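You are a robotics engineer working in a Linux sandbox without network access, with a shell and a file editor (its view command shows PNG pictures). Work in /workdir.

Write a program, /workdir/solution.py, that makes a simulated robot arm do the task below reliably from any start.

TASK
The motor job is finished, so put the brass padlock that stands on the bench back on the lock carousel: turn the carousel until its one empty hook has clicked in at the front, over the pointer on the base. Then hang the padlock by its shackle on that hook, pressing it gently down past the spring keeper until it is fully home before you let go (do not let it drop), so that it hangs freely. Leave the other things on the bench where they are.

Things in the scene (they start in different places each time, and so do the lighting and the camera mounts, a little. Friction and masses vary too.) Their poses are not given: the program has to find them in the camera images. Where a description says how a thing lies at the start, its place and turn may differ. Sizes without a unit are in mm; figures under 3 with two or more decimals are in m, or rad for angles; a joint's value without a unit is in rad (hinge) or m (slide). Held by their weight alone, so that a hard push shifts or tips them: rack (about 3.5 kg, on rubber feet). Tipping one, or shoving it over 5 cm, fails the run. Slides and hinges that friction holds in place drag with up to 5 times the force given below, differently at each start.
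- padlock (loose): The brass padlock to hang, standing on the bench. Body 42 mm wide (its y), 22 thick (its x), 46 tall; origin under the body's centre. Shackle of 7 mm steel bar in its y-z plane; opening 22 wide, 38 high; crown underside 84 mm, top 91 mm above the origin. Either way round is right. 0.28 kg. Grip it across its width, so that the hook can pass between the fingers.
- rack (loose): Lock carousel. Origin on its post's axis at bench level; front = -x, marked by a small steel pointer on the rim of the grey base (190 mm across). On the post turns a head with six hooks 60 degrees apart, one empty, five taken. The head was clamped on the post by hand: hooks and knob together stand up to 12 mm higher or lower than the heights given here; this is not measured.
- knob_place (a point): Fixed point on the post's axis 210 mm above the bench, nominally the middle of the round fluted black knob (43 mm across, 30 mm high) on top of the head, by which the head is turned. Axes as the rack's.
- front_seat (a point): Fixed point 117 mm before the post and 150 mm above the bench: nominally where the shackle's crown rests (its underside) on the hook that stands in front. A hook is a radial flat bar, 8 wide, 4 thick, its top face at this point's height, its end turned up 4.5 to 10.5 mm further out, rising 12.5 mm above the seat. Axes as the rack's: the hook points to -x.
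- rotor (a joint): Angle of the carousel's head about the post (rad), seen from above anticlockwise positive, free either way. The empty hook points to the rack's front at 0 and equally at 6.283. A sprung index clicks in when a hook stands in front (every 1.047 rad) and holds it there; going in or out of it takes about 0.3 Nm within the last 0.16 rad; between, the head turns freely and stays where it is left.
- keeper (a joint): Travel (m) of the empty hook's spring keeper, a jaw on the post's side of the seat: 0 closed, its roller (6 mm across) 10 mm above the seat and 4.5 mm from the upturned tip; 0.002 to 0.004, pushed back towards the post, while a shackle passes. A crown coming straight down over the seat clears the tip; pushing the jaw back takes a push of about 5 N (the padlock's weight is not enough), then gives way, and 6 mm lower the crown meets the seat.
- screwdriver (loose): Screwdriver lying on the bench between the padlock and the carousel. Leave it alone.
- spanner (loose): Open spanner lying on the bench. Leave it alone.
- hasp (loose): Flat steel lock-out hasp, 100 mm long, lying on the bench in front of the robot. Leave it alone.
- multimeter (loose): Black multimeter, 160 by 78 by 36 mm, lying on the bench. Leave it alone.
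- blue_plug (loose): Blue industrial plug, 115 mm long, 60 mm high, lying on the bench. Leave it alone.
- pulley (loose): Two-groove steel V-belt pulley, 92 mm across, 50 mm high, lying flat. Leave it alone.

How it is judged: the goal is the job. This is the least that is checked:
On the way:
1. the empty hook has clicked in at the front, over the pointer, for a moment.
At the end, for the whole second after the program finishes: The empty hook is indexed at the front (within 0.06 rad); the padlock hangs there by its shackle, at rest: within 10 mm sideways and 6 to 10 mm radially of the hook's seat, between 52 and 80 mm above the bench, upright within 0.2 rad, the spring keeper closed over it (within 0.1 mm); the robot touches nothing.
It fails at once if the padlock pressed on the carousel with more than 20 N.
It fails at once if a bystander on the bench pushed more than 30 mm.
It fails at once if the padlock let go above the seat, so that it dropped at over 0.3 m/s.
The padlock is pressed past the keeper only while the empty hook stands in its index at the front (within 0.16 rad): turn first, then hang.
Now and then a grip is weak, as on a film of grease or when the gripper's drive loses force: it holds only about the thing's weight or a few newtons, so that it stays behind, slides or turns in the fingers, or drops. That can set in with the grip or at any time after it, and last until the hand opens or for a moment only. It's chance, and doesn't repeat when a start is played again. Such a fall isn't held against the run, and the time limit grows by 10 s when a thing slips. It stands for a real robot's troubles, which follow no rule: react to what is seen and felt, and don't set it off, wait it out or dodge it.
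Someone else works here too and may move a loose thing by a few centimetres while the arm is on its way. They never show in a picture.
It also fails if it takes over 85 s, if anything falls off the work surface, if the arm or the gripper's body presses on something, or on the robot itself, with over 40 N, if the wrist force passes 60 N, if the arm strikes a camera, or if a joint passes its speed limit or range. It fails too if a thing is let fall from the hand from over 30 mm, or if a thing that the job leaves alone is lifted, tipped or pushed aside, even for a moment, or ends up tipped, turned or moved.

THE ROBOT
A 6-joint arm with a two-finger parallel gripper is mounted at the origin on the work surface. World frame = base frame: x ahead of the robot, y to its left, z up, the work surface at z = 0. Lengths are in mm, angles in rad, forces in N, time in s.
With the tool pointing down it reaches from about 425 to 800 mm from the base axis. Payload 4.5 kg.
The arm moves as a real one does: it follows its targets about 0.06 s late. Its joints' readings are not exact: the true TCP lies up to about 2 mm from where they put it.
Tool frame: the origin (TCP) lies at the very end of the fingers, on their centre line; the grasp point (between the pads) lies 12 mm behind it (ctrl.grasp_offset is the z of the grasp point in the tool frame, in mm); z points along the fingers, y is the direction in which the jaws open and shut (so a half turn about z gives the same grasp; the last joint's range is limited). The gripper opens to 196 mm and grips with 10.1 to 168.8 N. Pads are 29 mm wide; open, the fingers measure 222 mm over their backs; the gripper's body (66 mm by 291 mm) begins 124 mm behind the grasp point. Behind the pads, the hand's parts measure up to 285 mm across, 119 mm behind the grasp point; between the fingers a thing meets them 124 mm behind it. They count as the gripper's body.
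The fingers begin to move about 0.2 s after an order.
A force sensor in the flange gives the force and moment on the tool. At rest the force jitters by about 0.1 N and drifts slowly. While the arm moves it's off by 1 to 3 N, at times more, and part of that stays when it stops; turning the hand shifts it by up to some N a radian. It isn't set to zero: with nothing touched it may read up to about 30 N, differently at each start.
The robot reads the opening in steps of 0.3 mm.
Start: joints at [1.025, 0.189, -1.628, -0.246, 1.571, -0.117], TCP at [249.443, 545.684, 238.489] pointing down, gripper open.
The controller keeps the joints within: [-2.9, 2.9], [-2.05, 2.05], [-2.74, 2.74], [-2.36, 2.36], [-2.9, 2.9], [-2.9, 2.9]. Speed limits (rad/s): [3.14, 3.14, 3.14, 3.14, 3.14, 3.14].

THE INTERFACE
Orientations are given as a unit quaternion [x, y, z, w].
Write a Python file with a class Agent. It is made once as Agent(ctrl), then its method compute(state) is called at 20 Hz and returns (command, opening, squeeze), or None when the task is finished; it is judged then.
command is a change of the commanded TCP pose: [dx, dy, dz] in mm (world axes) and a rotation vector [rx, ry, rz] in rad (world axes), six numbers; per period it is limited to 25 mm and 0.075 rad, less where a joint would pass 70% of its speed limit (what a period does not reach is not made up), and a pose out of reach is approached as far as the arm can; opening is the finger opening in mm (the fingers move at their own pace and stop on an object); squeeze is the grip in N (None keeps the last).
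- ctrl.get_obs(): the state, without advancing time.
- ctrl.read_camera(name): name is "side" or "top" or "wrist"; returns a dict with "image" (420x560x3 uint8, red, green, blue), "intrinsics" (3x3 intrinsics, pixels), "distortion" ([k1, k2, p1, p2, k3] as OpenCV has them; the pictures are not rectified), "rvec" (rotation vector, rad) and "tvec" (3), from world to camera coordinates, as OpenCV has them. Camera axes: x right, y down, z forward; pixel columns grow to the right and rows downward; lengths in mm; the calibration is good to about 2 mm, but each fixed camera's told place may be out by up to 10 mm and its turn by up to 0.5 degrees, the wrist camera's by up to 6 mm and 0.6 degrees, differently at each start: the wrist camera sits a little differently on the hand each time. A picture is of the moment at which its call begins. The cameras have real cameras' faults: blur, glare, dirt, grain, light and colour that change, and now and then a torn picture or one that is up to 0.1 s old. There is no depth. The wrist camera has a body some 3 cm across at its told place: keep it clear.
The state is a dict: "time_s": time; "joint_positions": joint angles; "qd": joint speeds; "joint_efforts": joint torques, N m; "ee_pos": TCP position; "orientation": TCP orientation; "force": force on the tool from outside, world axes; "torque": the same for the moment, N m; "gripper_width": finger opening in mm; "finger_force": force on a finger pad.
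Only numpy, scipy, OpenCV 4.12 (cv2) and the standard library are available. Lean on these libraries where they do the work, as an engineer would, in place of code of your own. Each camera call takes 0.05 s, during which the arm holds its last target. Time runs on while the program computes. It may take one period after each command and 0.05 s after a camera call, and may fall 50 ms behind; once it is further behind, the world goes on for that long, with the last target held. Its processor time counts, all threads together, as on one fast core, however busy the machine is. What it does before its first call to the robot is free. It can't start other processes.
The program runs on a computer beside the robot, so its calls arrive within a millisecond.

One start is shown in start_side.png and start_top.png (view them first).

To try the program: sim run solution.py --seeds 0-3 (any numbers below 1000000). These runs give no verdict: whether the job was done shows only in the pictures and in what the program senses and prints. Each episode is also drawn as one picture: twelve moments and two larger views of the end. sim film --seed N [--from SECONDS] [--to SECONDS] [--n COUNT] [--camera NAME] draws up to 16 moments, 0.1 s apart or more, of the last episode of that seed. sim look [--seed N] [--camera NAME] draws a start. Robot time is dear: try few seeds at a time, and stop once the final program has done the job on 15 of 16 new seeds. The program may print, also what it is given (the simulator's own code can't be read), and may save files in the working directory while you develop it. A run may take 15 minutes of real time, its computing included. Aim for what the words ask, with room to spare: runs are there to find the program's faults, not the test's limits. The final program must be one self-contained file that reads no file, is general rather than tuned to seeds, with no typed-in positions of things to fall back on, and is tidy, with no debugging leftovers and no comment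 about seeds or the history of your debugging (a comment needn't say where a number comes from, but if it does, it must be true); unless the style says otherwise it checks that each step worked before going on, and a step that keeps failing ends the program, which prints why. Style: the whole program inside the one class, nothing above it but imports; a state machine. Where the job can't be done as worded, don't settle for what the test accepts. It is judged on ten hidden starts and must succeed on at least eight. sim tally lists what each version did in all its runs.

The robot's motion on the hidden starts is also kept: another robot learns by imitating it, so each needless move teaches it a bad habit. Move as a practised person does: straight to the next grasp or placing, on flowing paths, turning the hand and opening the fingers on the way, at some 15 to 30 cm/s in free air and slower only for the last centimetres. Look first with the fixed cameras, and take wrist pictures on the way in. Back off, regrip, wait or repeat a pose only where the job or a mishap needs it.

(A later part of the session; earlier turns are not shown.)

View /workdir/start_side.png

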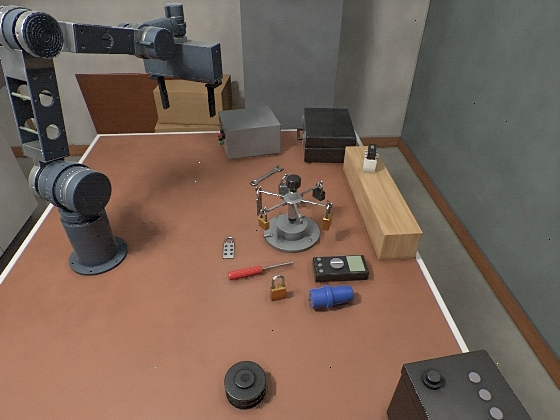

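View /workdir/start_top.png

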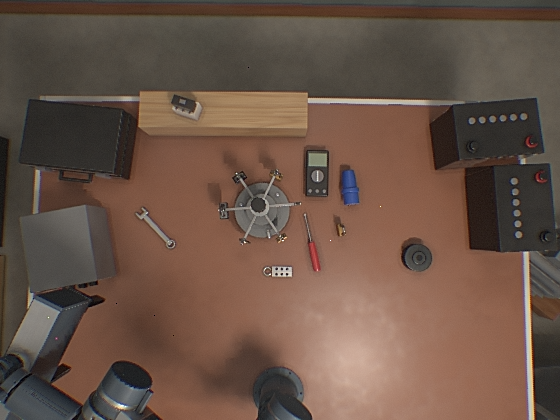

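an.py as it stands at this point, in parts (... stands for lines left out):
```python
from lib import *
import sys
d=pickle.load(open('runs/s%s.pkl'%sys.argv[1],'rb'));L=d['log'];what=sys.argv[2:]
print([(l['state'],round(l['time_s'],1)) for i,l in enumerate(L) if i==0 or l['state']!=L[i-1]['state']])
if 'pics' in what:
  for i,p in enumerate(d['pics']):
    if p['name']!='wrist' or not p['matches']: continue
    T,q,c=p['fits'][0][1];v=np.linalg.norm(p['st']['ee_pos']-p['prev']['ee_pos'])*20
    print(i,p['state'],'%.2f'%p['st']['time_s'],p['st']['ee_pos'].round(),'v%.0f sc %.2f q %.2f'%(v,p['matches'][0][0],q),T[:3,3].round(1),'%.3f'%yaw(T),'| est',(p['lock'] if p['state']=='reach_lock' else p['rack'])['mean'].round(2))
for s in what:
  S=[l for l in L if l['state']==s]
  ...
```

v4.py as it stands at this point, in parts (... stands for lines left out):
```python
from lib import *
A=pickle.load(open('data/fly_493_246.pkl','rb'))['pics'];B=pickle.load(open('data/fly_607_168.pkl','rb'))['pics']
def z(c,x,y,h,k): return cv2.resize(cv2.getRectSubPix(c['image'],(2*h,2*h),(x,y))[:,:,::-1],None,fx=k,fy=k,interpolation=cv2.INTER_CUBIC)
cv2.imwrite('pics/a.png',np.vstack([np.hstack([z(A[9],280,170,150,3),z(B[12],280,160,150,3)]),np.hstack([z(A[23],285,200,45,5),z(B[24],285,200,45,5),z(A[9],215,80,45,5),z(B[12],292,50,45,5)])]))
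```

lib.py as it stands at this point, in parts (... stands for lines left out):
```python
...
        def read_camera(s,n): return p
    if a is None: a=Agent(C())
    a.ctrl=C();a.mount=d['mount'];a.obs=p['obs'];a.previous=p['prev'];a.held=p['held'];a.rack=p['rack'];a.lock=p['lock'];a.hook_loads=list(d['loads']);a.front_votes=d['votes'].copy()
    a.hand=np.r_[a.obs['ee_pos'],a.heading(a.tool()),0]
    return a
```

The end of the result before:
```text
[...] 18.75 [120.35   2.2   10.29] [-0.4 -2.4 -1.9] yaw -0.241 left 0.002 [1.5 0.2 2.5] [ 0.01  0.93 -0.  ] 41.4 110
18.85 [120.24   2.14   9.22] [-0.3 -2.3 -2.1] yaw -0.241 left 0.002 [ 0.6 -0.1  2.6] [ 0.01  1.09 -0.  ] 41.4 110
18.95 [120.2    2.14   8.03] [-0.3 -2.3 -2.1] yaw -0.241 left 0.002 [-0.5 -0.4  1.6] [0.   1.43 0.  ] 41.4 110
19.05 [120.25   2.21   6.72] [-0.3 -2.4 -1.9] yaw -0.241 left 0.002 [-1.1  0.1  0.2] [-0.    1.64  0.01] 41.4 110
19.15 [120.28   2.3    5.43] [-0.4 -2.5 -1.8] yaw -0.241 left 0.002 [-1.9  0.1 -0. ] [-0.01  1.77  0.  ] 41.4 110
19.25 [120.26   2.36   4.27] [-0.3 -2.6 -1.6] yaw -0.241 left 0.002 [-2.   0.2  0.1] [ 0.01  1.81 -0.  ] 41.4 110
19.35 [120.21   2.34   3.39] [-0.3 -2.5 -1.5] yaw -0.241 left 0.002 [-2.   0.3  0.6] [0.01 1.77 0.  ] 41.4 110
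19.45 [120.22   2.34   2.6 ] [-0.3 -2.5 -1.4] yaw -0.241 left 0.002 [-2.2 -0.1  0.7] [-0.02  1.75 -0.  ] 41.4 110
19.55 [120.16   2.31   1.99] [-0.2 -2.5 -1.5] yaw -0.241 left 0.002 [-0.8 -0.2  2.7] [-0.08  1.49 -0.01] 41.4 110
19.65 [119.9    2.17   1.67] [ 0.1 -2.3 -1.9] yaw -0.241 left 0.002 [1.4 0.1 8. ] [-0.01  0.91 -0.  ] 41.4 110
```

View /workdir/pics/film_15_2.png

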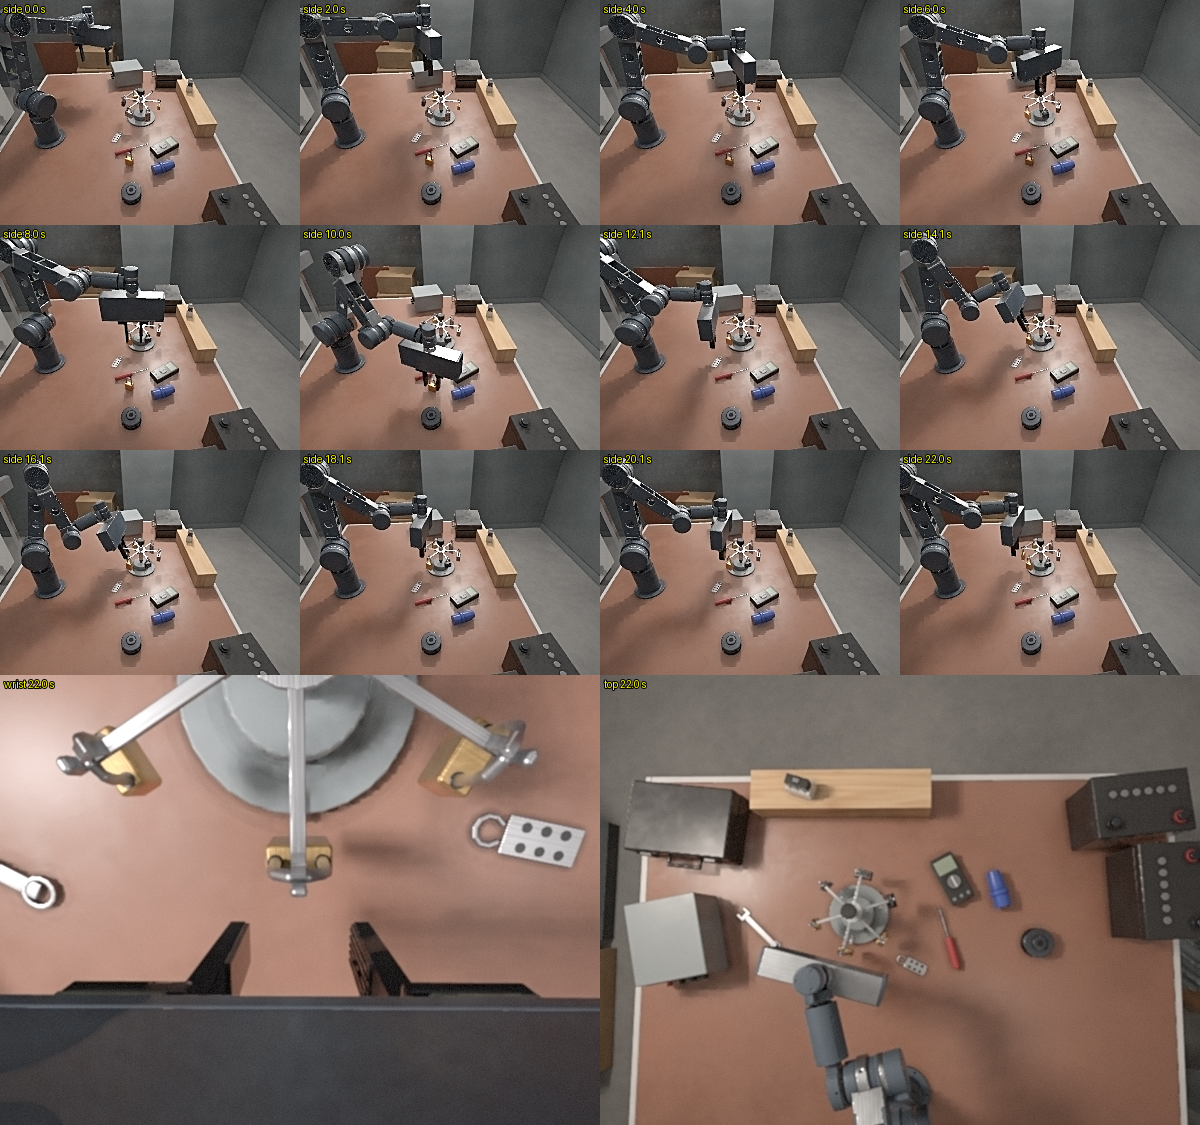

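```bash
cd /workdir; cat > an3.py <<'E'
from lib import *
import sys
for s in sys.argv[1:]:
  d=pickle.load(open('runs/s%s.pkl'%s,'rb'));S=[l for l in d['log'] if l['state'] in('press','release') and l['held'] is not None and l['gripper_width']<43]
  if not S: print(s,'no press'); continue
  rows=[]
  for l in S:
    out=np.array([np.cos(l['hook']),np.sin(l['hook']),0]);Rr=np.array([out,np.cross([0,0,1],out),[0,0,1]])
    p=l['ee_pos']+R.from_quat(l['orientation']).as_matrix()@(l['held']@[0,0,84,1])[:3]-[0,0,150]
    rows.append(np.r_[Rr@(p-l['rack'][:3]),Rr@l['force']])
  r=np.array(rows);r[:,3:]-=np.median(r[:6][-4:,3:],0);hump=r[r[:,2]>5];k=np.argmax((r[:,2]<5)&(r[:,5]>5));c=np.argmax(np.linalg.norm(r[6:,3:],axis=1)>1.8)+6
  print(s,'dz %.1f first r %.1f lift %.1f F'%(l['rack'][2],r[c,0],r[c,2]),r[c+2,3:].round(1),'| hump z %.1f rad %.1f..%.1f | seat r %.1f lat %.1f lift %.1f F'%(hump[:,5].max(),hump[:,3].min(),hump[:,3].max(),*r[k,:3]),r[k-3,3:].round(1),'peak %.1f'%np.linalg.norm(r[:,3:],axis=1).max(),'held x %.1f'%l['held'][0,3])
E
python3 an3.py 1 3 4 5; python3 an.py 3 press release | head -50
cat > t9.py <<'E'
from lib import *
from solution import Agent
import sys
o=[]
for s in '12345':
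  d=pickle.load(open('runs/s%s.pkl'%s,'rb'));P=d['pics']
  for i in ([i for i,p in enumerate(P) if p['state']=='reach_lock'][-1],[i for i,p in enumerate(P) if p['state']=='carry'][1]):
    a=replay(d,i,Agent);held=a.held;a.held=None;v=a.wrist_view()
    T0=v['tool']@held if held is not None else a.placed(a.lock['mean'])
    T,q,c=a.fit(v,a.lock_model,T0,(3,1,0,0,0,0),(6,3))
    v['image']=(255*(v['image']/255.)**.7).astype(np.uint8)
    o.append(overlay(a,v,a.lock_model,T,a.project(v,[[0,0,45]],T)[0],44 if held is not None else 40,5 if held is not None else 5.5,False))
cv2.imwrite('pics/a.png',np.vstack([np.hstack(o[0:8:2]),np.hstack(o[1:8:2])]))
E
python3 t9.py
```

View /workdir/pics/a.png

```text
1 dz -5.1 first r 117.8 lift 13.4 F [2.9 0.4 4.2] | hump z 6.2 rad -1.9..5.4 | seat r 119.2 lat -0.2 lift 0.3 F [-0.1  0.4  1.1] peak 13.5 held x 0.4
3 dz -10.7 first r 117.8 lift 12.5 F [ 3.1 -0.   3.1] | hump z 3.2 rad -2.0..3.7 | seat r 117.6 lat -0.3 lift 0.6 F [-0.5  0.5  1.1] peak 11.0 held x -1.2
4 dz 1.7 first r 117.8 lift 12.5 F [3.  0.1 2.7] | hump z 2.8 rad -1.3..4.2 | seat r 118.0 lat -0.5 lift 0.5 F [0.5 0.5 1.4] peak 10.3 held x 0.6
5 dz -10.4 first r 117.9 lift 10.7 F [2.8 0.  2.4] | hump z 2.5 rad -0.5..3.2 | seat r 117.7 lat -0.5 lift -0.6 F [-0.   0.8  1.7] peak 11.0 held x 1.1
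[('reach_knob', 0.0), ('turn_head', 4.1), ('reach_lock', 7.2), ('grip_lock', 11.0), ('carry', 11.4), ('press', 14.6), ('release', 16.6), ('inspect', 17.4), ('done', 17.6)]
14.62 [118.4   -0.38  22.71] [-0.3  0.4 -1.9] yaw 0.050 left 0.010 [0. 0. 0.] [0. 0. 0.] 41.4 110
14.67 [117.65  -0.37  22.45] [ 0.5  0.4 -2.8] yaw 0.050 left 0.010 [ 0.7 -0.4  1.1] [-0.01 -0.08 -0.  ] 41.4 110
14.72 [117.5   -0.39  21.55] [ 0.6  0.4 -3.1] yaw 0.050 left 0.010 [ 2.1 -0.6  0.4] [-0.   -0.21  0.  ] 41.4 110
14.77 [117.38  -0.4   20.54] [ 0.7  0.4 -3.3] yaw 0.050 left 0.010 [ 2.  -0.3  0.2] [-0.01 -0.19  0.  ] 41.4 110
14.82 [117.43  -0.4   19.33] [ 0.7  0.4 -3.3] yaw 0.050 left 0.010 [ 1.9 -0.   0.3] [-0.  -0.2  0. ] 41.4 110
14.87 [117.54  -0.38  18.03] [ 0.6  0.4 -3. ] yaw 0.050 left 0.010 [1.9 0.1 0.3] [ 0.01 -0.21  0.01] 41.4 110
14.92 [117.64  -0.37  16.76] [ 0.4  0.4 -2.5] yaw 0.050 left 0.010 [ 1.9  0.2 -0.2] [ 0.   -0.22  0.  ] 41.4 110
14.97 [117.73  -0.36  15.68] [ 0.3  0.4 -2. ] yaw 0.050 left 0.010 [ 1.9 -0.6 -0. ] [-0.01 -0.22  0.  ] 41.4 110
15.02 [117.78  -0.35  14.85] [ 0.3  0.3 -1.8] yaw 0.050 left 0.010 [ 2.   0.1 -0.1] [-0.01 -0.21  0.  ] 41.4 110
15.07 [117.79  -0.34  14.22] [ 0.3  0.3 -1.7] yaw 0.050 left 0.010 [1.8 0.2 0. ] [ 0.01 -0.22  0.  ] 41.4 110
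15.12 [117.77  -0.32  13.65] [ 0.3  0.3 -1.8] yaw 0.050 left 0.010 [1.4 0.1 0.5] [ 0.01 -0.22  0.  ] 41.4 110
15.17 [117.76  -0.3   13.08] [ 0.3  0.3 -1.8] yaw 0.050 left 0.010 [ 2.  -0.1  1.5] [ 0.06 -0.35  0.  ] 41.4 110
15.22 [117.75  -0.31  12.51] [ 0.3  0.3 -1.8] yaw 0.050 left 0.010 [3.3 0.2 2.6] [ 0.06 -0.56 -0.01] 41.4 110
15.27 [117.75  -0.31  11.94] [ 0.4  0.3 -1.8] yaw 0.050 left 0.010 [4.2 0.2 3.5] [ 0.04 -0.77 -0.01] 41.4 110
15.32 [117.8   -0.31  11.31] [ 0.4  0.3 -1.8] yaw 0.050 left 0.010 [ 5.1 -0.2  3.5] [ 0.03 -0.96 -0.  ] 41.4 110
15.37 [117.92  -0.29  10.61] [ 0.3  0.3 -1.7] yaw 0.050 left 0.010 [ 5.1 -0.1  3.5] [ 0.02 -1.08 -0.01] 41.4 110
15.42 [118.09  -0.27   9.87] [ 0.1  0.2 -1.6] yaw 0.050 left 0.010 [ 5.5 -0.3  2.6] [ 0.01 -1.15 -0.  ] 41.4 110
15.47 [118.24  -0.25   9.14] [ 0.   0.2 -1.4] yaw 0.050 left 0.010 [ 5.7 -0.2  1.7] [ 0.01 -1.18 -0.01] 41.4 110
15.52 [118.33  -0.24   8.48] [-0.   0.2 -1.4] yaw 0.050 left 0.010 [ 5.1 -0.1  1.5] [-0.  -1.1 -0. ] 41.4 110
15.57 [118.31  -0.24   7.94] [ 0.   0.2 -1.4] yaw 0.050 left 0.010 [4.9 0.1 1.4] [ 0.01 -1.   -0.01] 41.4 110
15.62 [118.28  -0.25   7.42] [ 0.1  0.2 -1.5] yaw 0.050 left 0.010 [ 4.5 -0.3  1.4] [ 0.01 -0.93 -0.01] 41.4 110
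15.67 [118.27  -0.25   6.85] [ 0.1  0.2 -1.6] yaw 0.050 left 0.010 [ 3.6 -0.4  1. ] [ 0.   -0.85  0.  ] 41.4 110
15.72 [118.28  -0.24   6.24] [ 0.1  0.2 -1.5] yaw 0.050 left 0.010 [3.5 0.1 0. ] [ 0.01 -0.79 -0.01] 41.4 110
15.77 [118.29  -0.24   5.63] [ 0.1  0.2 -1.5] yaw 0.050 left 0.010 [ 3.2 -0.2 -0.5] [ 0.01 -0.73 -0.  ] 41.4 110
15.82 [118.29  -0.24   5.03] [ 0.1  0.2 -1.4] yaw 0.050 left 0.010 [ 3.5 -0.1 -0.7] [ 0.   -0.69  0.01] 41.4 110
15.87 [118.28  -0.24   4.47] [ 0.1  0.2 -1.3] yaw 0.050 left 0.010 [ 3.1 -0.1 -1. ] [ 0.   -0.65 -0.  ] 41.4 110
15.92 [118.26  -0.25   3.96] [ 0.1  0.2 -1.3] yaw 0.050 left 0.010 [ 3.1 -0.  -1.1] [-0.   -0.63  0.  ] 41.4 110
15.97 [118.23  -0.25   3.53] [ 0.2  0.2 -1.2] yaw 0.050 left 0.010 [ 3.   0.2 -0.9] [ 0.   -0.59 -0.  ] 41.4 110
16.02 [118.16  -0.26   3.16] [ 0.2  0.2 -1.2] yaw 0.050 left 0.010 [ 2.8  0.2 -0.8] [ 0.   -0.52  0.01] 41.4 110
16.07 [118.08  -0.27   2.86] [ 0.3  0.2 -1.3] yaw 0.050 left 0.010 [ 2.6 -0.1 -1. ] [ 0.   -0.44 -0.  ] 41.4 110
16.12 [117.99  -0.28   2.59] [ 0.4  0.3 -1.3] yaw 0.050 left 0.010 [ 2.3 -0.1 -0.5] [-0.   -0.37  0.  ] 41.4 110
16.17 [117.93  -0.29   2.31] [ 0.5  0.3 -1.4] yaw 0.050 left 0.010 [ 1.7 -0.1 -0.1] [ 0.  -0.3  0. ] 41.4 110
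16.22 [117.86  -0.3    2.04] [ 0.6  0.3 -1.5] yaw 0.050 left 0.010 [1.5 0.  0.6] [ 0.   -0.22  0.01] 41.4 110
16.27 [117.8   -0.3    1.76] [ 0.7  0.3 -1.6] yaw 0.050 left 0.010 [ 1.3 -0.1  1.1] [ 0.03 -0.21  0.  ] 41.4 110
16.32 [117.78  -0.3    1.43] [ 0.7  0.3 -1.6] yaw 0.050 left 0.010 [1.4 0.3 1.4] [ 0.09 -0.22 -0.  ] 41.4 110
16.37 [117.79  -0.29   1.08] [ 0.7  0.3 -1.6] yaw 0.050 left 0.010 [1.5 0.6 1.8] [ 0.15 -0.21 -0.  ] 41.4 110
16.42 [117.76  -0.3    0.78] [ 0.7  0.3 -1.6] yaw 0.050 left 0.010 [2.7 0.4 4. ] [ 0.08 -0.38 -0.  ] 41.4 110
16.47 [117.6   -0.32   0.62] [ 0.9  0.3 -1.8] yaw 0.050 left 0.010 [2.9 0.3 6.5] [ 0.1 -0.5 -0. ] 41.4 110
16.52 [117.42  -0.35   0.48] [ 1.2  0.3 -2. ] yaw 0.050 left 0.010 [3.4 0.3 8.5] [ 0.1  -0.58  0.01] 41.4 110
16.57 [117.26  -0.37   0.32] [1.3 0.4 0. ] yaw 0.050 left 0.010 [0. 0. 0.] [0. 0. 0.] 41.4 110
16.62 [117.21  -0.37   0.33] [ 1.4  0.4 -0. ] yaw 0.050 left 0.010 [-2.5 -0.5 -2.2] [-0.1   0.51  0.  ] 41.4 110
16.67 [117.66  -0.31   0.59] [ 0.9  0.3 -0.3] yaw 0.050 left 0.010 [-2.9  0.  -5. ] [-0.06  0.72 -0.  ] 41.4 110
16.72 [117.99  -0.27   0.51] [ 0.4  0.3 -0.2] yaw 0.050 left 0.010 [-3.  -0.  -5.5] [-0.09  0.71 -0.01] 41.4 110
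16.77 [118.07  -0.26   0.48] [ 0.3  0.2 -0.2] yaw 0.050 left 0.010 [-3.3 -0.3 -5.1] [-0.1   0.79  0.01] 41.4 110
16.82 [118.28  -0.24   0.3 ] [0.1 0.2 0. ] yaw 0.050 left 0.010 [-1.9  0.  -8.3] [-0.08  0.51 -0.  ] 46.5 0
16.87 [118.43  -0.22   0.17] [-0.1  0.2  0.2] yaw 0.050 left 0.010 [-2.  -0.6 -8.5] [-0.13  0.51  0.  ] 55.3 0
16.92 [117.22  -0.19  83.11] [1.7 0.2 0.4] yaw 0.050 left 0.010 [-1.9 -0.6 -8.3] [-0.12  0.51  0.  ] 61.0 0
16.97 [117.31  -0.18  83.42] [5.3 0.2 0.7] yaw 0.050 left 0.010 [-3.4 -0.5 -8.3] [-0.11  0.66  0.01] 62.9 0
17.02 [118.73  -0.2   84.08] [9.4 0.2 1.3] yaw 0.051 left 0.010 [-4.6 -0.6 -7.9] [-0.12  0.74  0.01] 63.5 0
```

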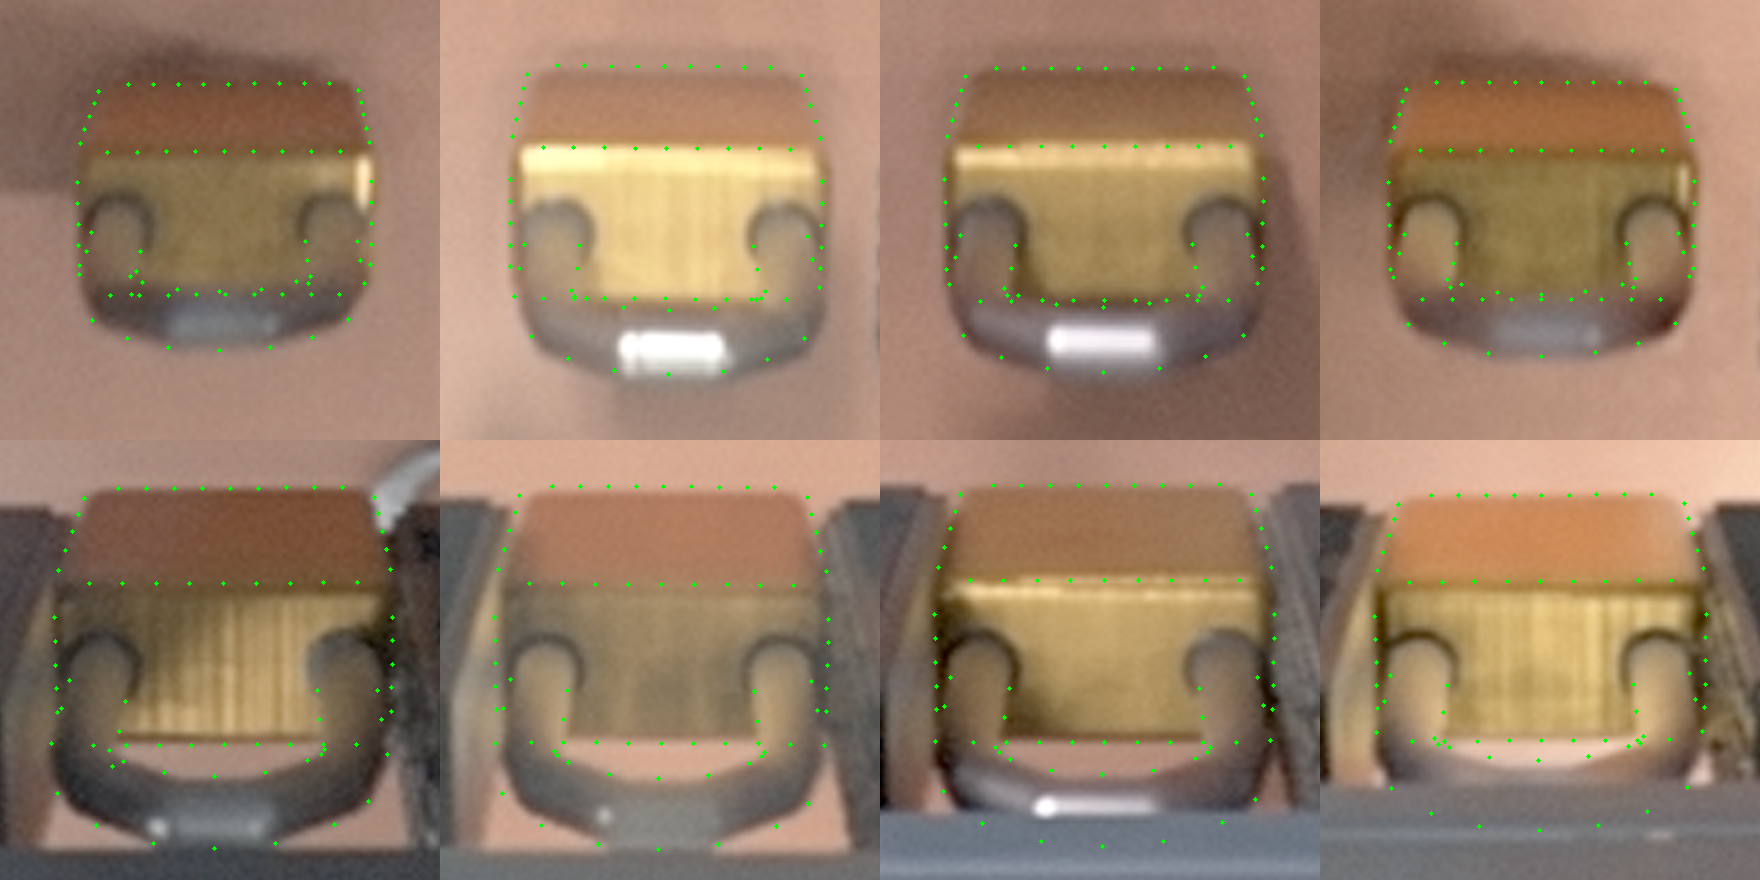

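```bash
cd /workdir; cat > ed.py <<'E'
s=open('solution.py').read()
def rep(a,b,n=1):
    global s
    assert s.count(a)>=1,a
    s=s.replace(a,b)
def between(a,b,new):
    global s
    i=s.index(a); j=s.index(b,i); s=s[:i]+new+s[j:]
rep('PICTURE_LAG = 0.012','PICTURE_LAG = 0.004')
between('    def carry(self):','    # ---------------------------------------------------------------- geometry of the job','''    def carry(self):
        """Lift the padlock, bring it round to the front and pass its shackle over the hook's tip."""
        start = self.hand.copy()
        self.rack["cov"] += np.diag([1.5, 1.5, 1, 0.02]) ** 2
        self.rack["seen"] = 0
        away = start[:2] - self.rack["mean"][:2]
        side = self.nearest(np.arctan2(away[1], away[0]) - self.hook_angle(), 0, 2 * np.pi)
        checked = slipped = False

        def route():
            level = self.at_hook(self.SEAT_RADIUS, self.THREAD_LIFT)[2]
            if np.linalg.norm(away) < 175:    # out from under the hooks first
                clear = self.rack["mean"][:2] + 195 * self.unit(away)
                way = [(*start[:2], start[2] + 25, start[3], 120), (*clear, start[2] + 25, start[3], 150), (*clear, level, start[3], 200)]
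            else:
                way = [(*start[:2], start[2] + 50, start[3], 200), (*start[:2], level + 15, start[3], self.FAST)]
            if abs(side) > 0.3:
                way.append((*self.at_hook(225, self.THREAD_LIFT, np.clip(0.5 * side, -0.8, 0.8)), self.FAST))
            return way + [(*self.at_hook(radius, self.THREAD_LIFT), speed)
                          for radius, speed in ((195, 140), (150, 80), (self.SEAT_RADIUS + self.aim, 50))]

        def lost_grip():
            nonlocal checked, slipped
            if not checked and self.hand[2] > start[2] + 18:
                checked, slipped = True, self.has_slipped(self.wrist_view())
            return slipped or self.grip_changed()

        def watch():
            nonlocal slipped
            view = self.wrist_view()
            self.watch_rack(view)
            slipped = self.has_slipped(view)

        arrived = yield from self.glide(route, watch, 160, self.rack, 40, until=lost_grip)
        if slipped or self.grip_changed():
            return self.retry("after_slip", "the padlock slipped")
        if arrived and abs(self.turn_left()) < 0.1:
            self.unloaded = None
            return "press"
        return self.retry("put_down", "the empty hook is not where it was left")

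    def press(self):
        """Lower the crown past the keeper until it presses on the seat, yielding to radial force."""
        out = np.r_[self.outward(), 0]
        seat = self.at_hook(self.SEAT_RADIUS, 0)[2]
        regripped = self.unloaded is not None
        readings, stalled = [self.unloaded if regripped else self.obs["force"]], 0
        while True:
            lift = self.obs["ee_pos"][2] - seat
            if lift > 17 and not regripped:
                readings.append(self.obs["force"])
            force = self.obs["force"] - np.median(readings[-4:], axis=0)
            stalled += np.linalg.norm(force) > 9.5
            # The keeper and the tip stop a crown 12 mm up. One that hung free between them can't jam there.
            if force[2] > 8.5 and (lift < 7 or regripped and stalled > 3):
                self.home = True
                return "release"
            if lift < -5 or self.grip_changed():
                return self.retry("regrip" if regripped or force[2] > 1.5 else "after_slip", "the padlock slid in the fingers")
            if stalled > 10 or np.linalg.norm(force) > 15:
                break
            pace = min(np.interp(lift, (3, 6, 16, 19), (0.35, 0.6, 0.6, 1.2)), 0.12 * (11 - np.linalg.norm(force)))
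            radial = force @ out
            yield self.move_to(self.hand + np.r_[0.06 * (radial - np.clip(radial, -2.5, 2.5)) * out - [0, 0, pace], 0])
        yield self.move_to(self.eased())
        if regripped or self.has_slipped(self.wrist_view()):
            return self.retry("regrip", "the padlock slid in the fingers")
        radial = force @ out
        self.aim = self.aim + 2.5 * np.sign(radial) if abs(radial) > 2 else 3.5 if self.aim < 2 else -1.5
        way = [(*self.hand[:2], seat + self.THREAD_LIFT, self.hand[3], 40), (*self.at_hook(self.SEAT_RADIUS + self.aim, self.THREAD_LIFT), 40)]
        yield from self.glide(lambda: way)
        return self.retry("press", "the shackle does not pass the keeper")

    def release(self):
        """Take the pressure off, let go and draw back to where the wrist camera sees the hook."""
        self.opening = self.LOCK_OPENING + 6
        yield self.move_to(self.eased())
        yield from self.open(self.opening)
        self.held = None
        start, out = self.hand.copy(), self.outward()
        yield from self.glide(lambda: [(*(start[:2] + 30 * out), start[2] + 4, start[3], 150),
                                       (*(start[:2] + 50 * out), start[2] + 25, start[3], 200)])
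        return "inspect"

    def inspect(self):
        """See that the padlock hangs on the hook and that the hook is still over the pointer."""
        for _ in range(4):
            yield self.move_to(self.hand)
            view = self.wrist_view()
            self.watch_rack(view)
            if self.is_hanging(view):
                break
        else:
            self.home = False
            return self.retry("search", "the padlock is not on the hook")
        if not self.home:
            return "regrip"
        if abs(self.turn_left()) > 0.06:
            return self.retry("recentre", "the hook has left its index")
        return "done"

    # ---------------------------------------------------------------- states that follow a mishap

    def regrip(self):
        """Take a fresh grip on the padlock where it sits on the keeper."""
        yield self.move_to(self.eased())
        yield from self.open(self.LOCK_OPENING + 6)
        self.held = self.pose((0, 0, self.GRIP_HEIGHT), (np.pi, 0, 0))
        way = [(*self.at_hook(self.SEAT_RADIUS + 1.5, 11), 60)]
        if self.from_post(self.hand) > 150:
            way.insert(0, (*self.at_hook(145, 11), 120))
        yield from self.glide(lambda: way)
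        yield from self.hold(4)
        self.unloaded = self.obs["force"]
        yield from self.close()
        if not 39 < self.grip_width < 45:
            return self.retry("release", "the padlock is not between the fingers")
        return "press"

    def after_slip(self):
        """Go on according to whether the padlock is still in the hand, and whether it is over the hook."""
        yield from self.hold(3)
        if self.obs["gripper_width"] < 30:
            self.held = None
            return "release" if self.from_post(self.hand) < 150 else "search"
        if self.from_post(self.hand) < self.SEAT_RADIUS + 6 and self.hand[2] > self.at_hook(self.SEAT_RADIUS, 0)[2]:
            yield from self.touch_down(self.at_hook(self.SEAT_RADIUS, 8)[2])
            return "regrip"
        return "put_down"

    def put_down(self):
        """Stand the padlock where it was picked up and let go. How far it has slid out is felt for."""
        start, place = self.hand.copy(), self.picked_at
        highest = 48.0 if self.obs["gripper_width"] > 39 else 78.0
        way = []
        if np.linalg.norm(start[:2] - place[:2]) > 15:
            if self.from_post(start) < 185:
                level = max(start[2], self.at_hook(self.SEAT_RADIUS, self.THREAD_LIFT)[2])
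                way += [(*start[:2], level, start[3], 40), (*self.at_hook(210, self.THREAD_LIFT), 120)]
            way += [(*place[:2], highest + 100, place[3], self.FAST), (*place[:2], highest + 45, place[3], 150)]
        way.append((*place[:2], highest if way else min(highest, start[2]), place[3], 100))
        yield from self.glide(lambda: way, until=lambda: self.obs["gripper_width"] < 30)
        if self.obs["gripper_width"] < 30:
            self.held = None
            return "search"
        yield from self.touch_down(place[2])
        yield from self.open(self.LOCK_OPENING)
        self.held = None
        self.lock["cov"] += np.diag([4, 4, 0, 0.1]) ** 2
        return "reach_lock" if abs(self.turn_left()) < 0.1 else "recentre"

    def recentre(self):
        """Go up and back to the knob."""
        yield from self.rise(self.KNOB_TOP + 50)
        return "reach_knob"

    def search(self):
        """Rise to where the wrist camera overlooks the place, and look for the padlock on the bench."""
        self.opening = self.LOCK_OPENING + 30
        start = self.hand.copy()
        if start[2] < 190:
            back = start[:2] - 25 * np.array([np.cos(start[3]), np.sin(start[3])])
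            yield from self.glide(lambda: [(*start[:2], max(start[2], 130), start[3], 200), (*back, 200, start[3], 200)])
        yield from self.hold(2)
        wrist, side = self.wrist_view(), self.fixed_view("side")
        if self.find_lock(wrist, side, 100, self.lock_models) or self.find_lock(self.fixed_view("top"), side, 100, self.lock_models):
            return "reach_lock" if self.rest == "standing" else "stand_up"
        away = self.unit(self.hand[:2] - self.rack["mean"][:2])
        aside = (*(self.hand[:2] + 40 * away), self.hand[2] + 50, self.hand[3], 200)
        yield from self.glide(lambda: [aside])
        return self.retry("search", "the padlock was not found on the bench")

    def stand_up(self):
        """Pinch a fallen padlock's shackle lightly and swing it upright about its lower edge."""
        under, pinch, reach, height, self.opening = self.FALLEN[self.rest]
        self.squeeze = self.PINCH
        start, flip = self.hand.copy(), self.choose_yaw(self.lock["mean"]) - self.lock["mean"][3]
        self.lock["seen"] = 0

        def grip():
            return np.r_[self.apply(self.placed(self.lock["mean"]), (reach, 0, height)), self.lock["mean"][3] + flip]

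        if self.meets_hooks(grip()):
            print("Giving up: the padlock lies too close to the carousel.")
            return "failed"
        if not (yield from self.glide(lambda: self.descent(start, grip(), 60), self.watch_lock, 260, self.lock, 50)):
            return self.retry("search", "the fallen padlock could not be reached")
        yield from self.close()
        start, lying = self.hand.copy(), self.placed(self.lock["mean"])
        way = []
        for angle in np.linspace(0, np.pi / 2, 8)[1:]:
            swung = Rotation.from_rotvec((0, -angle, 0)).apply((pinch, 0, under)) - (pinch, 0, under + 1.2)
            way.append((*(start[:3] + lying[:3, :3] @ swung), start[3], 70))
        yield from self.glide(lambda: way)
        yield from self.open(self.LOCK_OPENING)
        turn = 0 if self.rest == "flat" else np.pi / 2
        self.lock = self.track(lying @ self.pose((-self.LOCK_MIDDLE - under, 0, 0), (0, 0, turn)), (6, 6, 0.1, 0.15))
        self.rest = "standing"
        yield from self.rise(105)
        return self.retry("reach_lock", "the padlock had fallen over")

''')
rep('''        self.take(self.placed(self.lock["mean"]))
''','''        inside = np.linalg.inv(self.tool()) @ self.placed(self.lock["mean"])
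        self.held = self.pose((inside[0, 3], 0, inside[2, 3]), (np.pi, 0, 0))    # the fingers centre and square it
        self.picked_at = self.hand.copy()
''')
between('    def take(self, lock):','    def grip_height','')
between('    def grip_height','    # ---------------------------------------------------------------- motion','''    def meets_hooks(self, hand):
        """Whether the hand's body would stand over the circle of the hooks."""
        post = self.apply(np.linalg.inv(self.placed(hand)), self.rack["mean"][:3])
        return np.linalg.norm(np.maximum(np.abs(post[:2]) - [33, 146], 0)) < 142

    def grip_height(self):
        """Height of the fingertips on the standing padlock: deep, unless the hand's body must clear the hooks."""
        height = self.HOOK_TOP + self.rack["mean"][2] + 6 - self.BODY_BACK
        if not self.meets_hooks(self.lock["mean"]):
            return self.GRIP_HEIGHT
        return max(height, self.GRIP_HEIGHT) if height < 33 else 52.0    # by the shackle's legs, if need be

    def at_hook(self, radius, lift, aside=0.0):
        """The hand pose that puts the held padlock's crown at a radius from the post and a height over the seat."""
        x, y, dz, _ = self.rack["mean"]
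        angle = self.hook_angle()
        yaw = self.nearest(angle + np.pi, self.free_yaw((x, y)), 2 * np.pi)
        crown = self.attitude(yaw).apply(self.apply(self.held, (0, 0, self.CROWN)))
        place = np.array([x + radius * np.cos(angle + aside), y + radius * np.sin(angle + aside), self.SEAT_HEIGHT + dz + lift])
        return np.r_[place - crown, yaw]

    def outward(self):
        return np.array([np.cos(self.hook_angle()), np.sin(self.hook_angle())])

    def from_post(self, place):
        return np.linalg.norm(place[:2] - self.rack["mean"][:2])

    def grip_changed(self):
        return abs(self.obs["gripper_width"] - self.grip_width) > 2

    def eased(self):
        """The hand pose that stops pushing down."""
        return np.r_[self.hand[:2], max(self.hand[2], self.obs["ee_pos"][2]), self.hand[3]]

''')
between('    def watch_held(','    def read_pointer(','''    def has_slipped(self, view):
        """Whether two pictures in a row show the padlock out of its place in the hand."""
        return not (self.watch_held(view) or self.watch_held(self.wrist_view()))

    def watch_held(self, view):
        """Refine where the padlock sits between the fingers. False if it is not about where it was."""
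        view = dict(view, free=view["past_hand"])
        model, expected = self.lock_models["standing"], view["tool"] @ self.held
        T, quality, _ = self.fit(view, model, expected, (4, 1, 6, 0, 0.05, 0), (8, 3))
        points, uv, _ = self.outline(view, model, expected)
        if quality < 0.4 or np.abs(self.project(view, points, T) - uv)[:, 1].mean() > 3.5:
            return False
        T, _, _ = self.fit(view, model, expected, (2, 1, 0, 0, 0, 0), (3, 2))
        self.held = self.held @ self.pose((0.4 * (np.linalg.inv(expected) @ T)[0, 3], 0, 0))
        return True

    def is_hanging(self, view):
        """Whether the padlock shows under the front hook."""
        hook = self.placed((*self.rack["mean"][:3], self.hook_angle()))
        expected = hook @ self.pose((self.SEAT_RADIUS + 1, 0, self.SEAT_HEIGHT - self.CROWN + 3))
        return self.fit(view, self.lock_models["standing"], expected, (3, 2, 6, 0.03, 0.03, 0.05))[1] > 0.35

''')
between('    def find_lock(','    def sight_head(','''    def find_lock(self, above, side, keep_off, rests):
        """Search the bench for a patch that is brass in both views, then for how the padlock rests there."""
        x, y = np.meshgrid(np.arange(250, 850, 5.0), np.arange(-650, 650, 5.0))
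        points = np.c_[x.ravel(), y.ravel(), np.full(x.size, 25)]
        both = np.hypot(x - self.rack["mean"][0], y - self.rack["mean"][1]) > keep_off
        for view in (above, side):
            uv = self.project(view, points).reshape(*x.shape, 2)
            brass = self.sample(self.brass(view["image"]) * view["free"], uv, cv2.BORDER_CONSTANT)
            both = both * np.sqrt(np.maximum(cv2.GaussianBlur(brass, (0, 0), 2) - cv2.GaussianBlur(brass, (0, 0), 7), 0))
        if both.max() < 0.04:
            return False
        options = []
        for rest in rests:
            turns = np.arange(18 if rest == "standing" else 36) * np.pi / 18
            guesses = [self.placed((*points[np.argmax(both), :2], 0, a)) for a in turns]
            found = [self.match(view, self.lock_models[rest], guesses, 22, 25) for view in (above, side)]
            options += [(a[0] + b[0], rest, a[1]) for a, b in zip(*found)]
        _, self.rest, T = max(options, key=lambda option: option[0])
        self.lock = self.track(T, (10, 10, 0.1, 0.3))
        return True

''')
between('    def watch_lock(','    def has_slipped(','''    def watch_lock(self):
        """Update the pose of the padlock on the bench from a wrist picture."""
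        view, model = self.wrist_view(), self.lock_models[self.rest]
        guesses = [self.placed(self.lock["mean"] + [0, 0, 0, a]) for a in np.arange(-7, 7) * np.pi / 14]
        score, T = max(self.match(view, model, guesses, 60, 46), key=lambda m: m[0])
        T, quality, cov = self.fit(view, model, T, (5, 5, 0, 0, 0, 0.15), (4, 2))
        if score > 0.2 and quality > 0.3:
            self.update(self.lock, view, T, cov, 46, np.pi)

''')
rep('self.find_lock(top, side, 150)','self.find_lock(top, side, 150, ["standing"])')
rep('''        self.lock_model = np.vstack([''','''        lock = np.vstack([''')
rep('''for z in (54, 63)], X, Y, bar)])
''','''for z in (54, 63)], X, Y, bar)])
        self.lock_models = {"standing": lock}
        for rest, axes in (("flat", [Z, Y, -X]), ("on edge", [Z, X, Y])):    # fallen, the shackle towards +x
            model = np.c_[(lock[:, :12].reshape(-1, 3) @ np.transpose(axes)).reshape(-1, 12), lock[:, 12]]
            model[:, :3] += (-self.LOCK_MIDDLE, 0, self.FALLEN[rest][0])
            self.lock_models[rest] = model
''')
rep('''    MAX_TRIES = 4
''','''    PINCH = 10.1               # lets the padlock pivot between the pads
    MAX_TRIES = 4

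    # A fallen padlock: the height of its axis, the pinch's distance from its underside, the fingertips'
    # distance from its body's middle, their height, and the opening.
    FALLEN = {"flat": (11.0, 69.0, 55.0, 4.0, 54.0), "on edge": (21.0, 86.0, 72.0, 13.0, 28.0)}
''')
rep('''origin

    GRIP_HEIGHT''','''origin
    LOCK_MIDDLE = 23.0         # of its body, likewise

    GRIP_HEIGHT''')
rep('self.recentre, self.search)}','self.recentre, self.search,\n            self.stand_up)}')
rep('''        self.grip_width, self.slipped = 0.0, False
''','''        self.rest = "standing"     # how it rests on the bench
        self.picked_at = self.unloaded = None    # the hand pose at its pick, the force reading before a regrip
        self.grip_width, self.home = 0.0, False
''')
# drop the lean
rep('A hand pose is (x, y, z, yaw, lean), a','The hand always points down: a hand pose is (x, y, z, yaw), a')
rep('self.heading(self.tool()), 0.0]','self.heading(self.tool())]')
rep('yaw, 0, ','yaw, ')
rep('start[3], 0, ','start[3], ')
rep('self.WRIST_RANGE), 0, self.FAST)','self.WRIST_RANGE), self.FAST)')
rep('/ 2, 0, self.FAST)','/ 2, self.FAST)')
rep('self.attitude(*hand[3:])','self.attitude(hand[3])')
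rep('''    def attitude(yaw, lean):
        return Rotation.from_euler("ZYX", (yaw, lean, np.pi))''','''    def attitude(yaw):
        return Rotation.from_euler("ZX", (yaw, np.pi))''')
rep('[4, 4, 4, 0.02, 0.02, self.FAST]','[4, 4, 4, 0.02, self.FAST]')
rep('change[-1, :5] / most[:5]','change[-1, :4] / most[:4]')
rep('lever * np.linalg.norm(steps[:, 3:5], axis=1)','lever * np.abs(steps[:, 3])')
rep('path[:, 5]','path[:, 4]')
rep('spline(u)[:5]','spline(u)[:4]')
rep('*self.hand[3:], 200)','self.hand[3], 200)')
rep('''        yield self.move_to(self.hand)
        yield self.move_to(self.hand)
        free =''','''        yield from self.hold(3)
        free =''')
rep('[0, 0, 0.8, 0, 0]','[0, 0, 0.9, 0]')
rep('''    def touch_down(''','''    def hold(self, periods):
        for _ in range(periods):
            yield self.move_to(self.hand)

    def touch_down(''')
rep('''            if count > 5 and self.obs["finger_force"] > 0 and abs(self.obs["gripper_width"] - self.previous["gripper_width"]) < 0.4:
                return
''','''            self.grip_width = self.obs["gripper_width"]
            if count > 5 and abs(self.grip_width - self.previous["gripper_width"]) < 0.4:
                return
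''')
rep('''target is not None and (target["seen"] < 2 or target["rival"] is not None or behind > 8)''','''target is not None and (not self.confirmed(target) or behind > 8)''')
rep('''    def update(self, track''','''    @staticmethod
    def confirmed(track):
        return track["seen"] >= 2 and (track["rival"] is None or np.linalg.norm((track["rival"][0] - track["mean"])[:2]) < 12)

    def update(self, track''')
rep('if self.state == "reach_knob":','if self.state == "reach_knob" and self.picked_at is None:')
rep('''        if abs(self.turn_left()) < 0.06:
            return "reach_lock"
''','''        if abs(self.turn_left()) < 0.06:
            if not self.home:
                return "reach_lock"
            yield from self.rise(self.KNOB_TOP + 30)
            return "done"
''')
between('''        found = []
        for T in poses:''','''            uv = np.rint(uv)''','''        outlines = [self.outline(view, model, T) for T in poses]
        count = max(max(self.sample(view["free"], uv[None], cv2.BORDER_CONSTANT).sum(), len(uv) / 3) for _, uv, _ in outlines)
        found = []
        for T, (_, uv, along) in zip(poses, outlines):
''')
rep("uv = np.rint(uv).astype(int)","uv = np.rint((uv + 0.5) * shrink - 0.5).astype(int)")
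rep('''        free = cv2.resize(view["free"], small.shape[1::-1])
        field = self.edge_field(small) * free[..., None]''','''        field = self.edge_field(small) * cv2.resize(view["free"], small.shape[1::-1])[..., None]''')
open('solution.py','w').write(s)
E
python3 ed.py; sed -i 's/a.heading(a.tool()),0\]/a.heading(a.tool())]/' lib.py; python3 mock.py
cat > t10.py <<'E'
from lib import *
from solution import Agent
import sys
for s in sys.argv[1:]:
  d=pickle.load(open('runs/s%s.pkl'%s,'rb'));P=d['pics'];h0=[p['held'] for p in P if p['state']=='carry'][0]
  for i,p in enumerate(P):
    if p['name']!='wrist' or p['state'] not in('carry','inspect'): continue
    a=replay(d,i,Agent);v=a.wrist_view();model=a.lock_models['standing']
    hook=a.placed((*a.rack['mean'][:3],a.hook_angle()));hq=a.fit(v,model,hook@a.pose((118,0,69)),(3,2,6,.03,.03,.05))[1];o='hang %.2f '%hq
    if p['state']=='carry':
      v['free']=v['past_hand']
      for dz,pt in((0,0),(5,0),(10,0),(15,0),(22,0),(30,0),(-10,0),(0,.1),(0,-.2)):
        e=v['tool']@h0@a.pose((0,0,30+dz),(0,pt,0))@a.pose((0,0,-30));T,q,_=a.fit(v,model,e,(4,1,6,0,.05,0),(8,3));pts,uv,_=a.outline(v,model,e)
        o+=' | %.2f %.1f'%(q,np.abs(a.project(v,pts,T)-uv)[:,1].mean())
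    print(s,i,p['state'],o)
E
python3 t10.py 1 2 3 4 5
```

```text
reach_knob 0.27 [563.145 149.866   0.      0.787] [ 448.246 -245.069    0.       0.349] 0.06 5 -2.82 [  77.522    1.335 -243.785]
reach_knob 0.33 [607.341 169.336   0.      0.963] [ 636.601 -251.653    0.       1.047] 0.27 5 -2.79 [  80.475    4.888 -245.448]
reach_knob 0.25 [491.94  247.963   0.      0.578] [ 498.374 -281.712    0.       0.524] 0.24 0 2.80 [  81.422    0.157 -244.505]
reach_knob 0.26 [568.524 145.24    0.      0.798] [ 468.487 -251.273    0.       1.047] -0.26 0 2.08 [  82.964    0.411 -247.123]
reach_knob 0.26 [606.884  20.712   0.      0.535] [ 493.454 -210.054    0.       0.   ] -0.07 0 2.54 [  78.441   -0.187 -241.954]
reach_knob 0.26 [574.868 154.257   0.      0.221] [ 480.    -265.       0.       1.745] -0.26 5 -2.58 [  75.695    1.163 -251.168]
reach_knob 0.26 [654.226  99.91    0.      0.499] [ 380.189 -291.54     0.       2.094] -0.16 1 1.44 [  77.615    2.34  -245.263]
reach_knob 0.25 [580.899 152.969   0.      0.375] [ 553.419 -341.678    0.       2.618] -0.13 5 -2.60 [  73.038    0.015 -248.84 ]
1 23 carry hang 0.10  | 0.72 2.0 | 0.70 5.2 | 0.54 2.8 | 0.55 3.3 | 0.44 3.9 | 0.53 6.1 | 0.71 3.7 | 0.71 3.3 | 0.56 2.3
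1 24 carry hang 0.15  | 0.74 1.9 | 0.73 4.9 | 0.62 3.7 | 0.55 3.5 | 0.49 5.5 | 0.49 5.2 | 0.74 3.8 | 0.74 3.3 | 0.59 2.4
1 25 carry hang 0.06  | 0.73 2.0 | 0.69 5.0 | 0.62 4.2 | 0.48 3.3 | 0.51 5.3 | 0.51 5.8 | 0.68 3.9 | 0.72 3.3 | 0.61 6.2
1 26 carry hang 0.06  | 0.62 1.8 | 0.62 4.8 | 0.47 2.7 | 0.44 3.3 | 0.25 2.1 | 0.41 5.8 | 0.59 1.1 | 0.62 2.3 | 0.50 2.4
1 27 carry hang 0.03  | 0.67 1.8 | 0.64 4.9 | 0.47 2.6 | 0.53 5.2 | 0.45 4.0 | 0.33 6.8 | 0.59 1.1 | 0.63 2.3 | 0.41 3.4
2 20 carry hang 0.00  | 0.50 0.9 | 0.54 2.8 | 0.52 6.0 | 0.56 7.4 | 0.43 7.0 | 0.48 9.4 | 0.51 6.2 | 0.49 4.0 | 0.47 5.1
2 21 carry hang 0.10  | 0.70 1.2 | 0.68 4.3 | 0.49 3.5 | 0.61 5.1 | 0.64 4.1 | 0.43 8.0 | 0.70 4.6 | 0.69 3.3 | 0.51 3.0
2 23 carry hang 0.25  | 0.66 0.8 | 0.64 3.7 | 0.48 3.2 | 0.59 2.7 | 0.52 3.9 | 0.52 8.1 | 0.61 3.5 | 0.61 3.3 | 0.53 3.1
2 24 carry hang 0.17  | 0.66 0.8 | 0.60 1.1 | 0.60 2.2 | 0.64 5.0 | 0.60 4.2 | 0.53 8.1 | 0.71 5.1 | 0.68 3.6 | 0.59 4.8
2 25 carry hang 0.33  | 0.63 0.8 | 0.40 1.1 | 0.42 4.3 | 0.39 4.7 | 0.36 4.1 | 0.47 9.7 | 0.62 5.0 | 0.61 3.6 | 0.39 2.0
2 26 carry hang 0.00  | 0.57 1.0 | 0.46 2.1 | 0.49 3.2 | 0.46 4.2 | 0.45 4.0 | 0.36 8.2 | 0.49 2.8 | 0.51 1.8 | 0.48 5.1
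2 28 inspect hang 0.58 
2 29 inspect hang 0.60 
3 21 carry hang 0.00  | 0.62 0.4 | 0.61 3.1 | 0.82 1.2 | 0.80 3.8 | 0.77 7.6 | 0.59 5.2 | 0.63 5.0 | 0.63 3.6 | 0.57 4.4
3 22 carry hang 0.25  | 0.68 0.7 | 0.69 2.4 | 0.66 1.9 | 0.65 5.3 | 0.80 7.7 | 0.57 5.6 | 0.61 5.5 | 0.63 3.9 | 0.71 6.9
3 23 carry hang 0.23  | 0.69 0.6 | 0.71 2.5 | 0.67 5.5 | 0.65 5.6 | 0.83 7.8 | 0.58 4.6 | 0.62 5.5 | 0.64 4.0 | 0.72 6.9
3 24 carry hang 0.17  | 0.69 0.6 | 0.70 2.4 | 0.63 2.8 | 0.62 5.7 | 0.82 7.7 | 0.58 4.9 | 0.62 5.5 | 0.64 4.0 | 0.72 6.8
3 25 carry hang 0.11  | 0.63 1.1 | 0.63 2.1 | 0.68 5.8 | 0.61 5.6 | 0.82 7.6 | 0.57 5.0 | 0.63 5.5 | 0.66 3.9 | 0.73 7.1
3 26 carry hang 0.09  | 0.60 0.9 | 0.62 2.1 | 0.49 2.5 | 0.51 5.8 | 0.60 10.2 | 0.52 5.8 | 0.54 5.6 | 0.52 3.8 | 0.64 7.1
3 27 carry hang 0.07  | 0.66 1.2 | 0.65 1.8 | 0.60 5.0 | 0.54 3.5 | 0.50 4.3 | 0.37 3.7 | 0.55 6.0 | 0.55 3.7 | 0.66 7.4
3 28 inspect hang 0.56 
3 29 inspect hang 0.53 
4 20 carry hang 0.00  | 0.76 0.5 | 0.79 2.8 | 0.84 5.9 | 0.81 8.7 | 0.70 4.4 | 0.67 6.1 | 0.87 4.1 | 0.75 3.4 | 0.75 5.4
4 21 carry hang 0.12  | 0.79 2.5 | 0.79 0.9 | 0.78 2.8 | 0.76 5.4 | 0.60 3.7 | 0.54 7.3 | 0.76 7.0 | 0.74 4.4 | 0.79 5.4
4 22 carry hang 0.16  | 0.79 2.4 | 0.79 0.9 | 0.78 2.8 | 0.77 5.5 | 0.62 3.7 | 0.52 7.1 | 0.77 6.9 | 0.70 5.4 | 0.79 5.5
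4 23 carry hang 0.10  | 0.79 2.4 | 0.79 0.9 | 0.78 2.9 | 0.77 5.6 | 0.61 3.7 | 0.55 7.2 | 0.77 6.9 | 0.70 5.4 | 0.79 5.5
4 24 carry hang 0.07  | 0.78 2.4 | 0.78 0.9 | 0.77 2.8 | 0.74 5.6 | 0.59 3.6 | 0.56 6.9 | 0.76 7.1 | 0.67 5.5 | 0.77 5.5
4 25 carry hang 0.05  | 0.68 2.4 | 0.68 0.9 | 0.67 2.8 | 0.64 5.6 | 0.47 3.6 | 0.58 7.2 | 0.67 7.0 | 0.63 3.3 | 0.68 5.5
4 26 carry hang 0.03  | 0.66 1.0 | 0.61 2.6 | 0.57 6.0 | 0.55 4.0 | 0.55 4.2 | 0.56 6.3 | 0.64 4.2 | 0.66 3.3 | 0.57 4.1
4 27 inspect hang 0.47 
4 28 inspect hang 0.50 
5 20 carry hang 0.00  | 0.73 1.8 | 0.76 1.4 | 0.81 3.6 | 0.81 6.0 | 0.56 3.6 | 0.56 7.4 | 0.77 6.3 | 0.68 2.7 | 0.74 6.0
5 21 carry hang 0.14  | 0.82 1.8 | 0.85 4.4 | 0.83 7.0 | 0.70 3.7 | 0.67 4.3 | 0.66 5.2 | 0.86 2.9 | 0.77 3.4 | 0.72 2.9
5 22 carry hang 0.13  | 0.77 1.4 | 0.80 4.4 | 0.72 5.2 | 0.72 3.5 | 0.73 4.0 | 0.56 5.2 | 0.82 2.9 | 0.74 3.6 | 0.74 2.8
5 23 carry hang 0.09  | 0.78 1.5 | 0.82 4.5 | 0.70 5.4 | 0.70 3.6 | 0.70 4.3 | 0.59 5.4 | 0.83 2.9 | 0.76 3.3 | 0.72 2.9
5 24 carry hang 0.09  | 0.74 2.0 | 0.80 4.6 | 0.70 5.2 | 0.70 3.5 | 0.67 4.2 | 0.59 5.1 | 0.81 2.8 | 0.73 2.9 | 0.70 2.9
5 25 carry hang 0.11  | 0.65 1.4 | 0.74 4.5 | 0.60 5.3 | 0.58 3.6 | 0.56 4.2 | 0.62 5.1 | 0.75 2.8 | 0.71 3.0 | 0.59 2.9
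5 26 carry hang 0.09  | 0.70 2.0 | 0.73 4.4 | 0.70 7.0 | 0.68 6.2 | 0.68 4.2 | 0.57 5.2 | 0.74 3.0 | 0.72 3.0 | 0.70 5.8
5 27 inspect hang 0.55 
5 28 inspect hang 0.59
```

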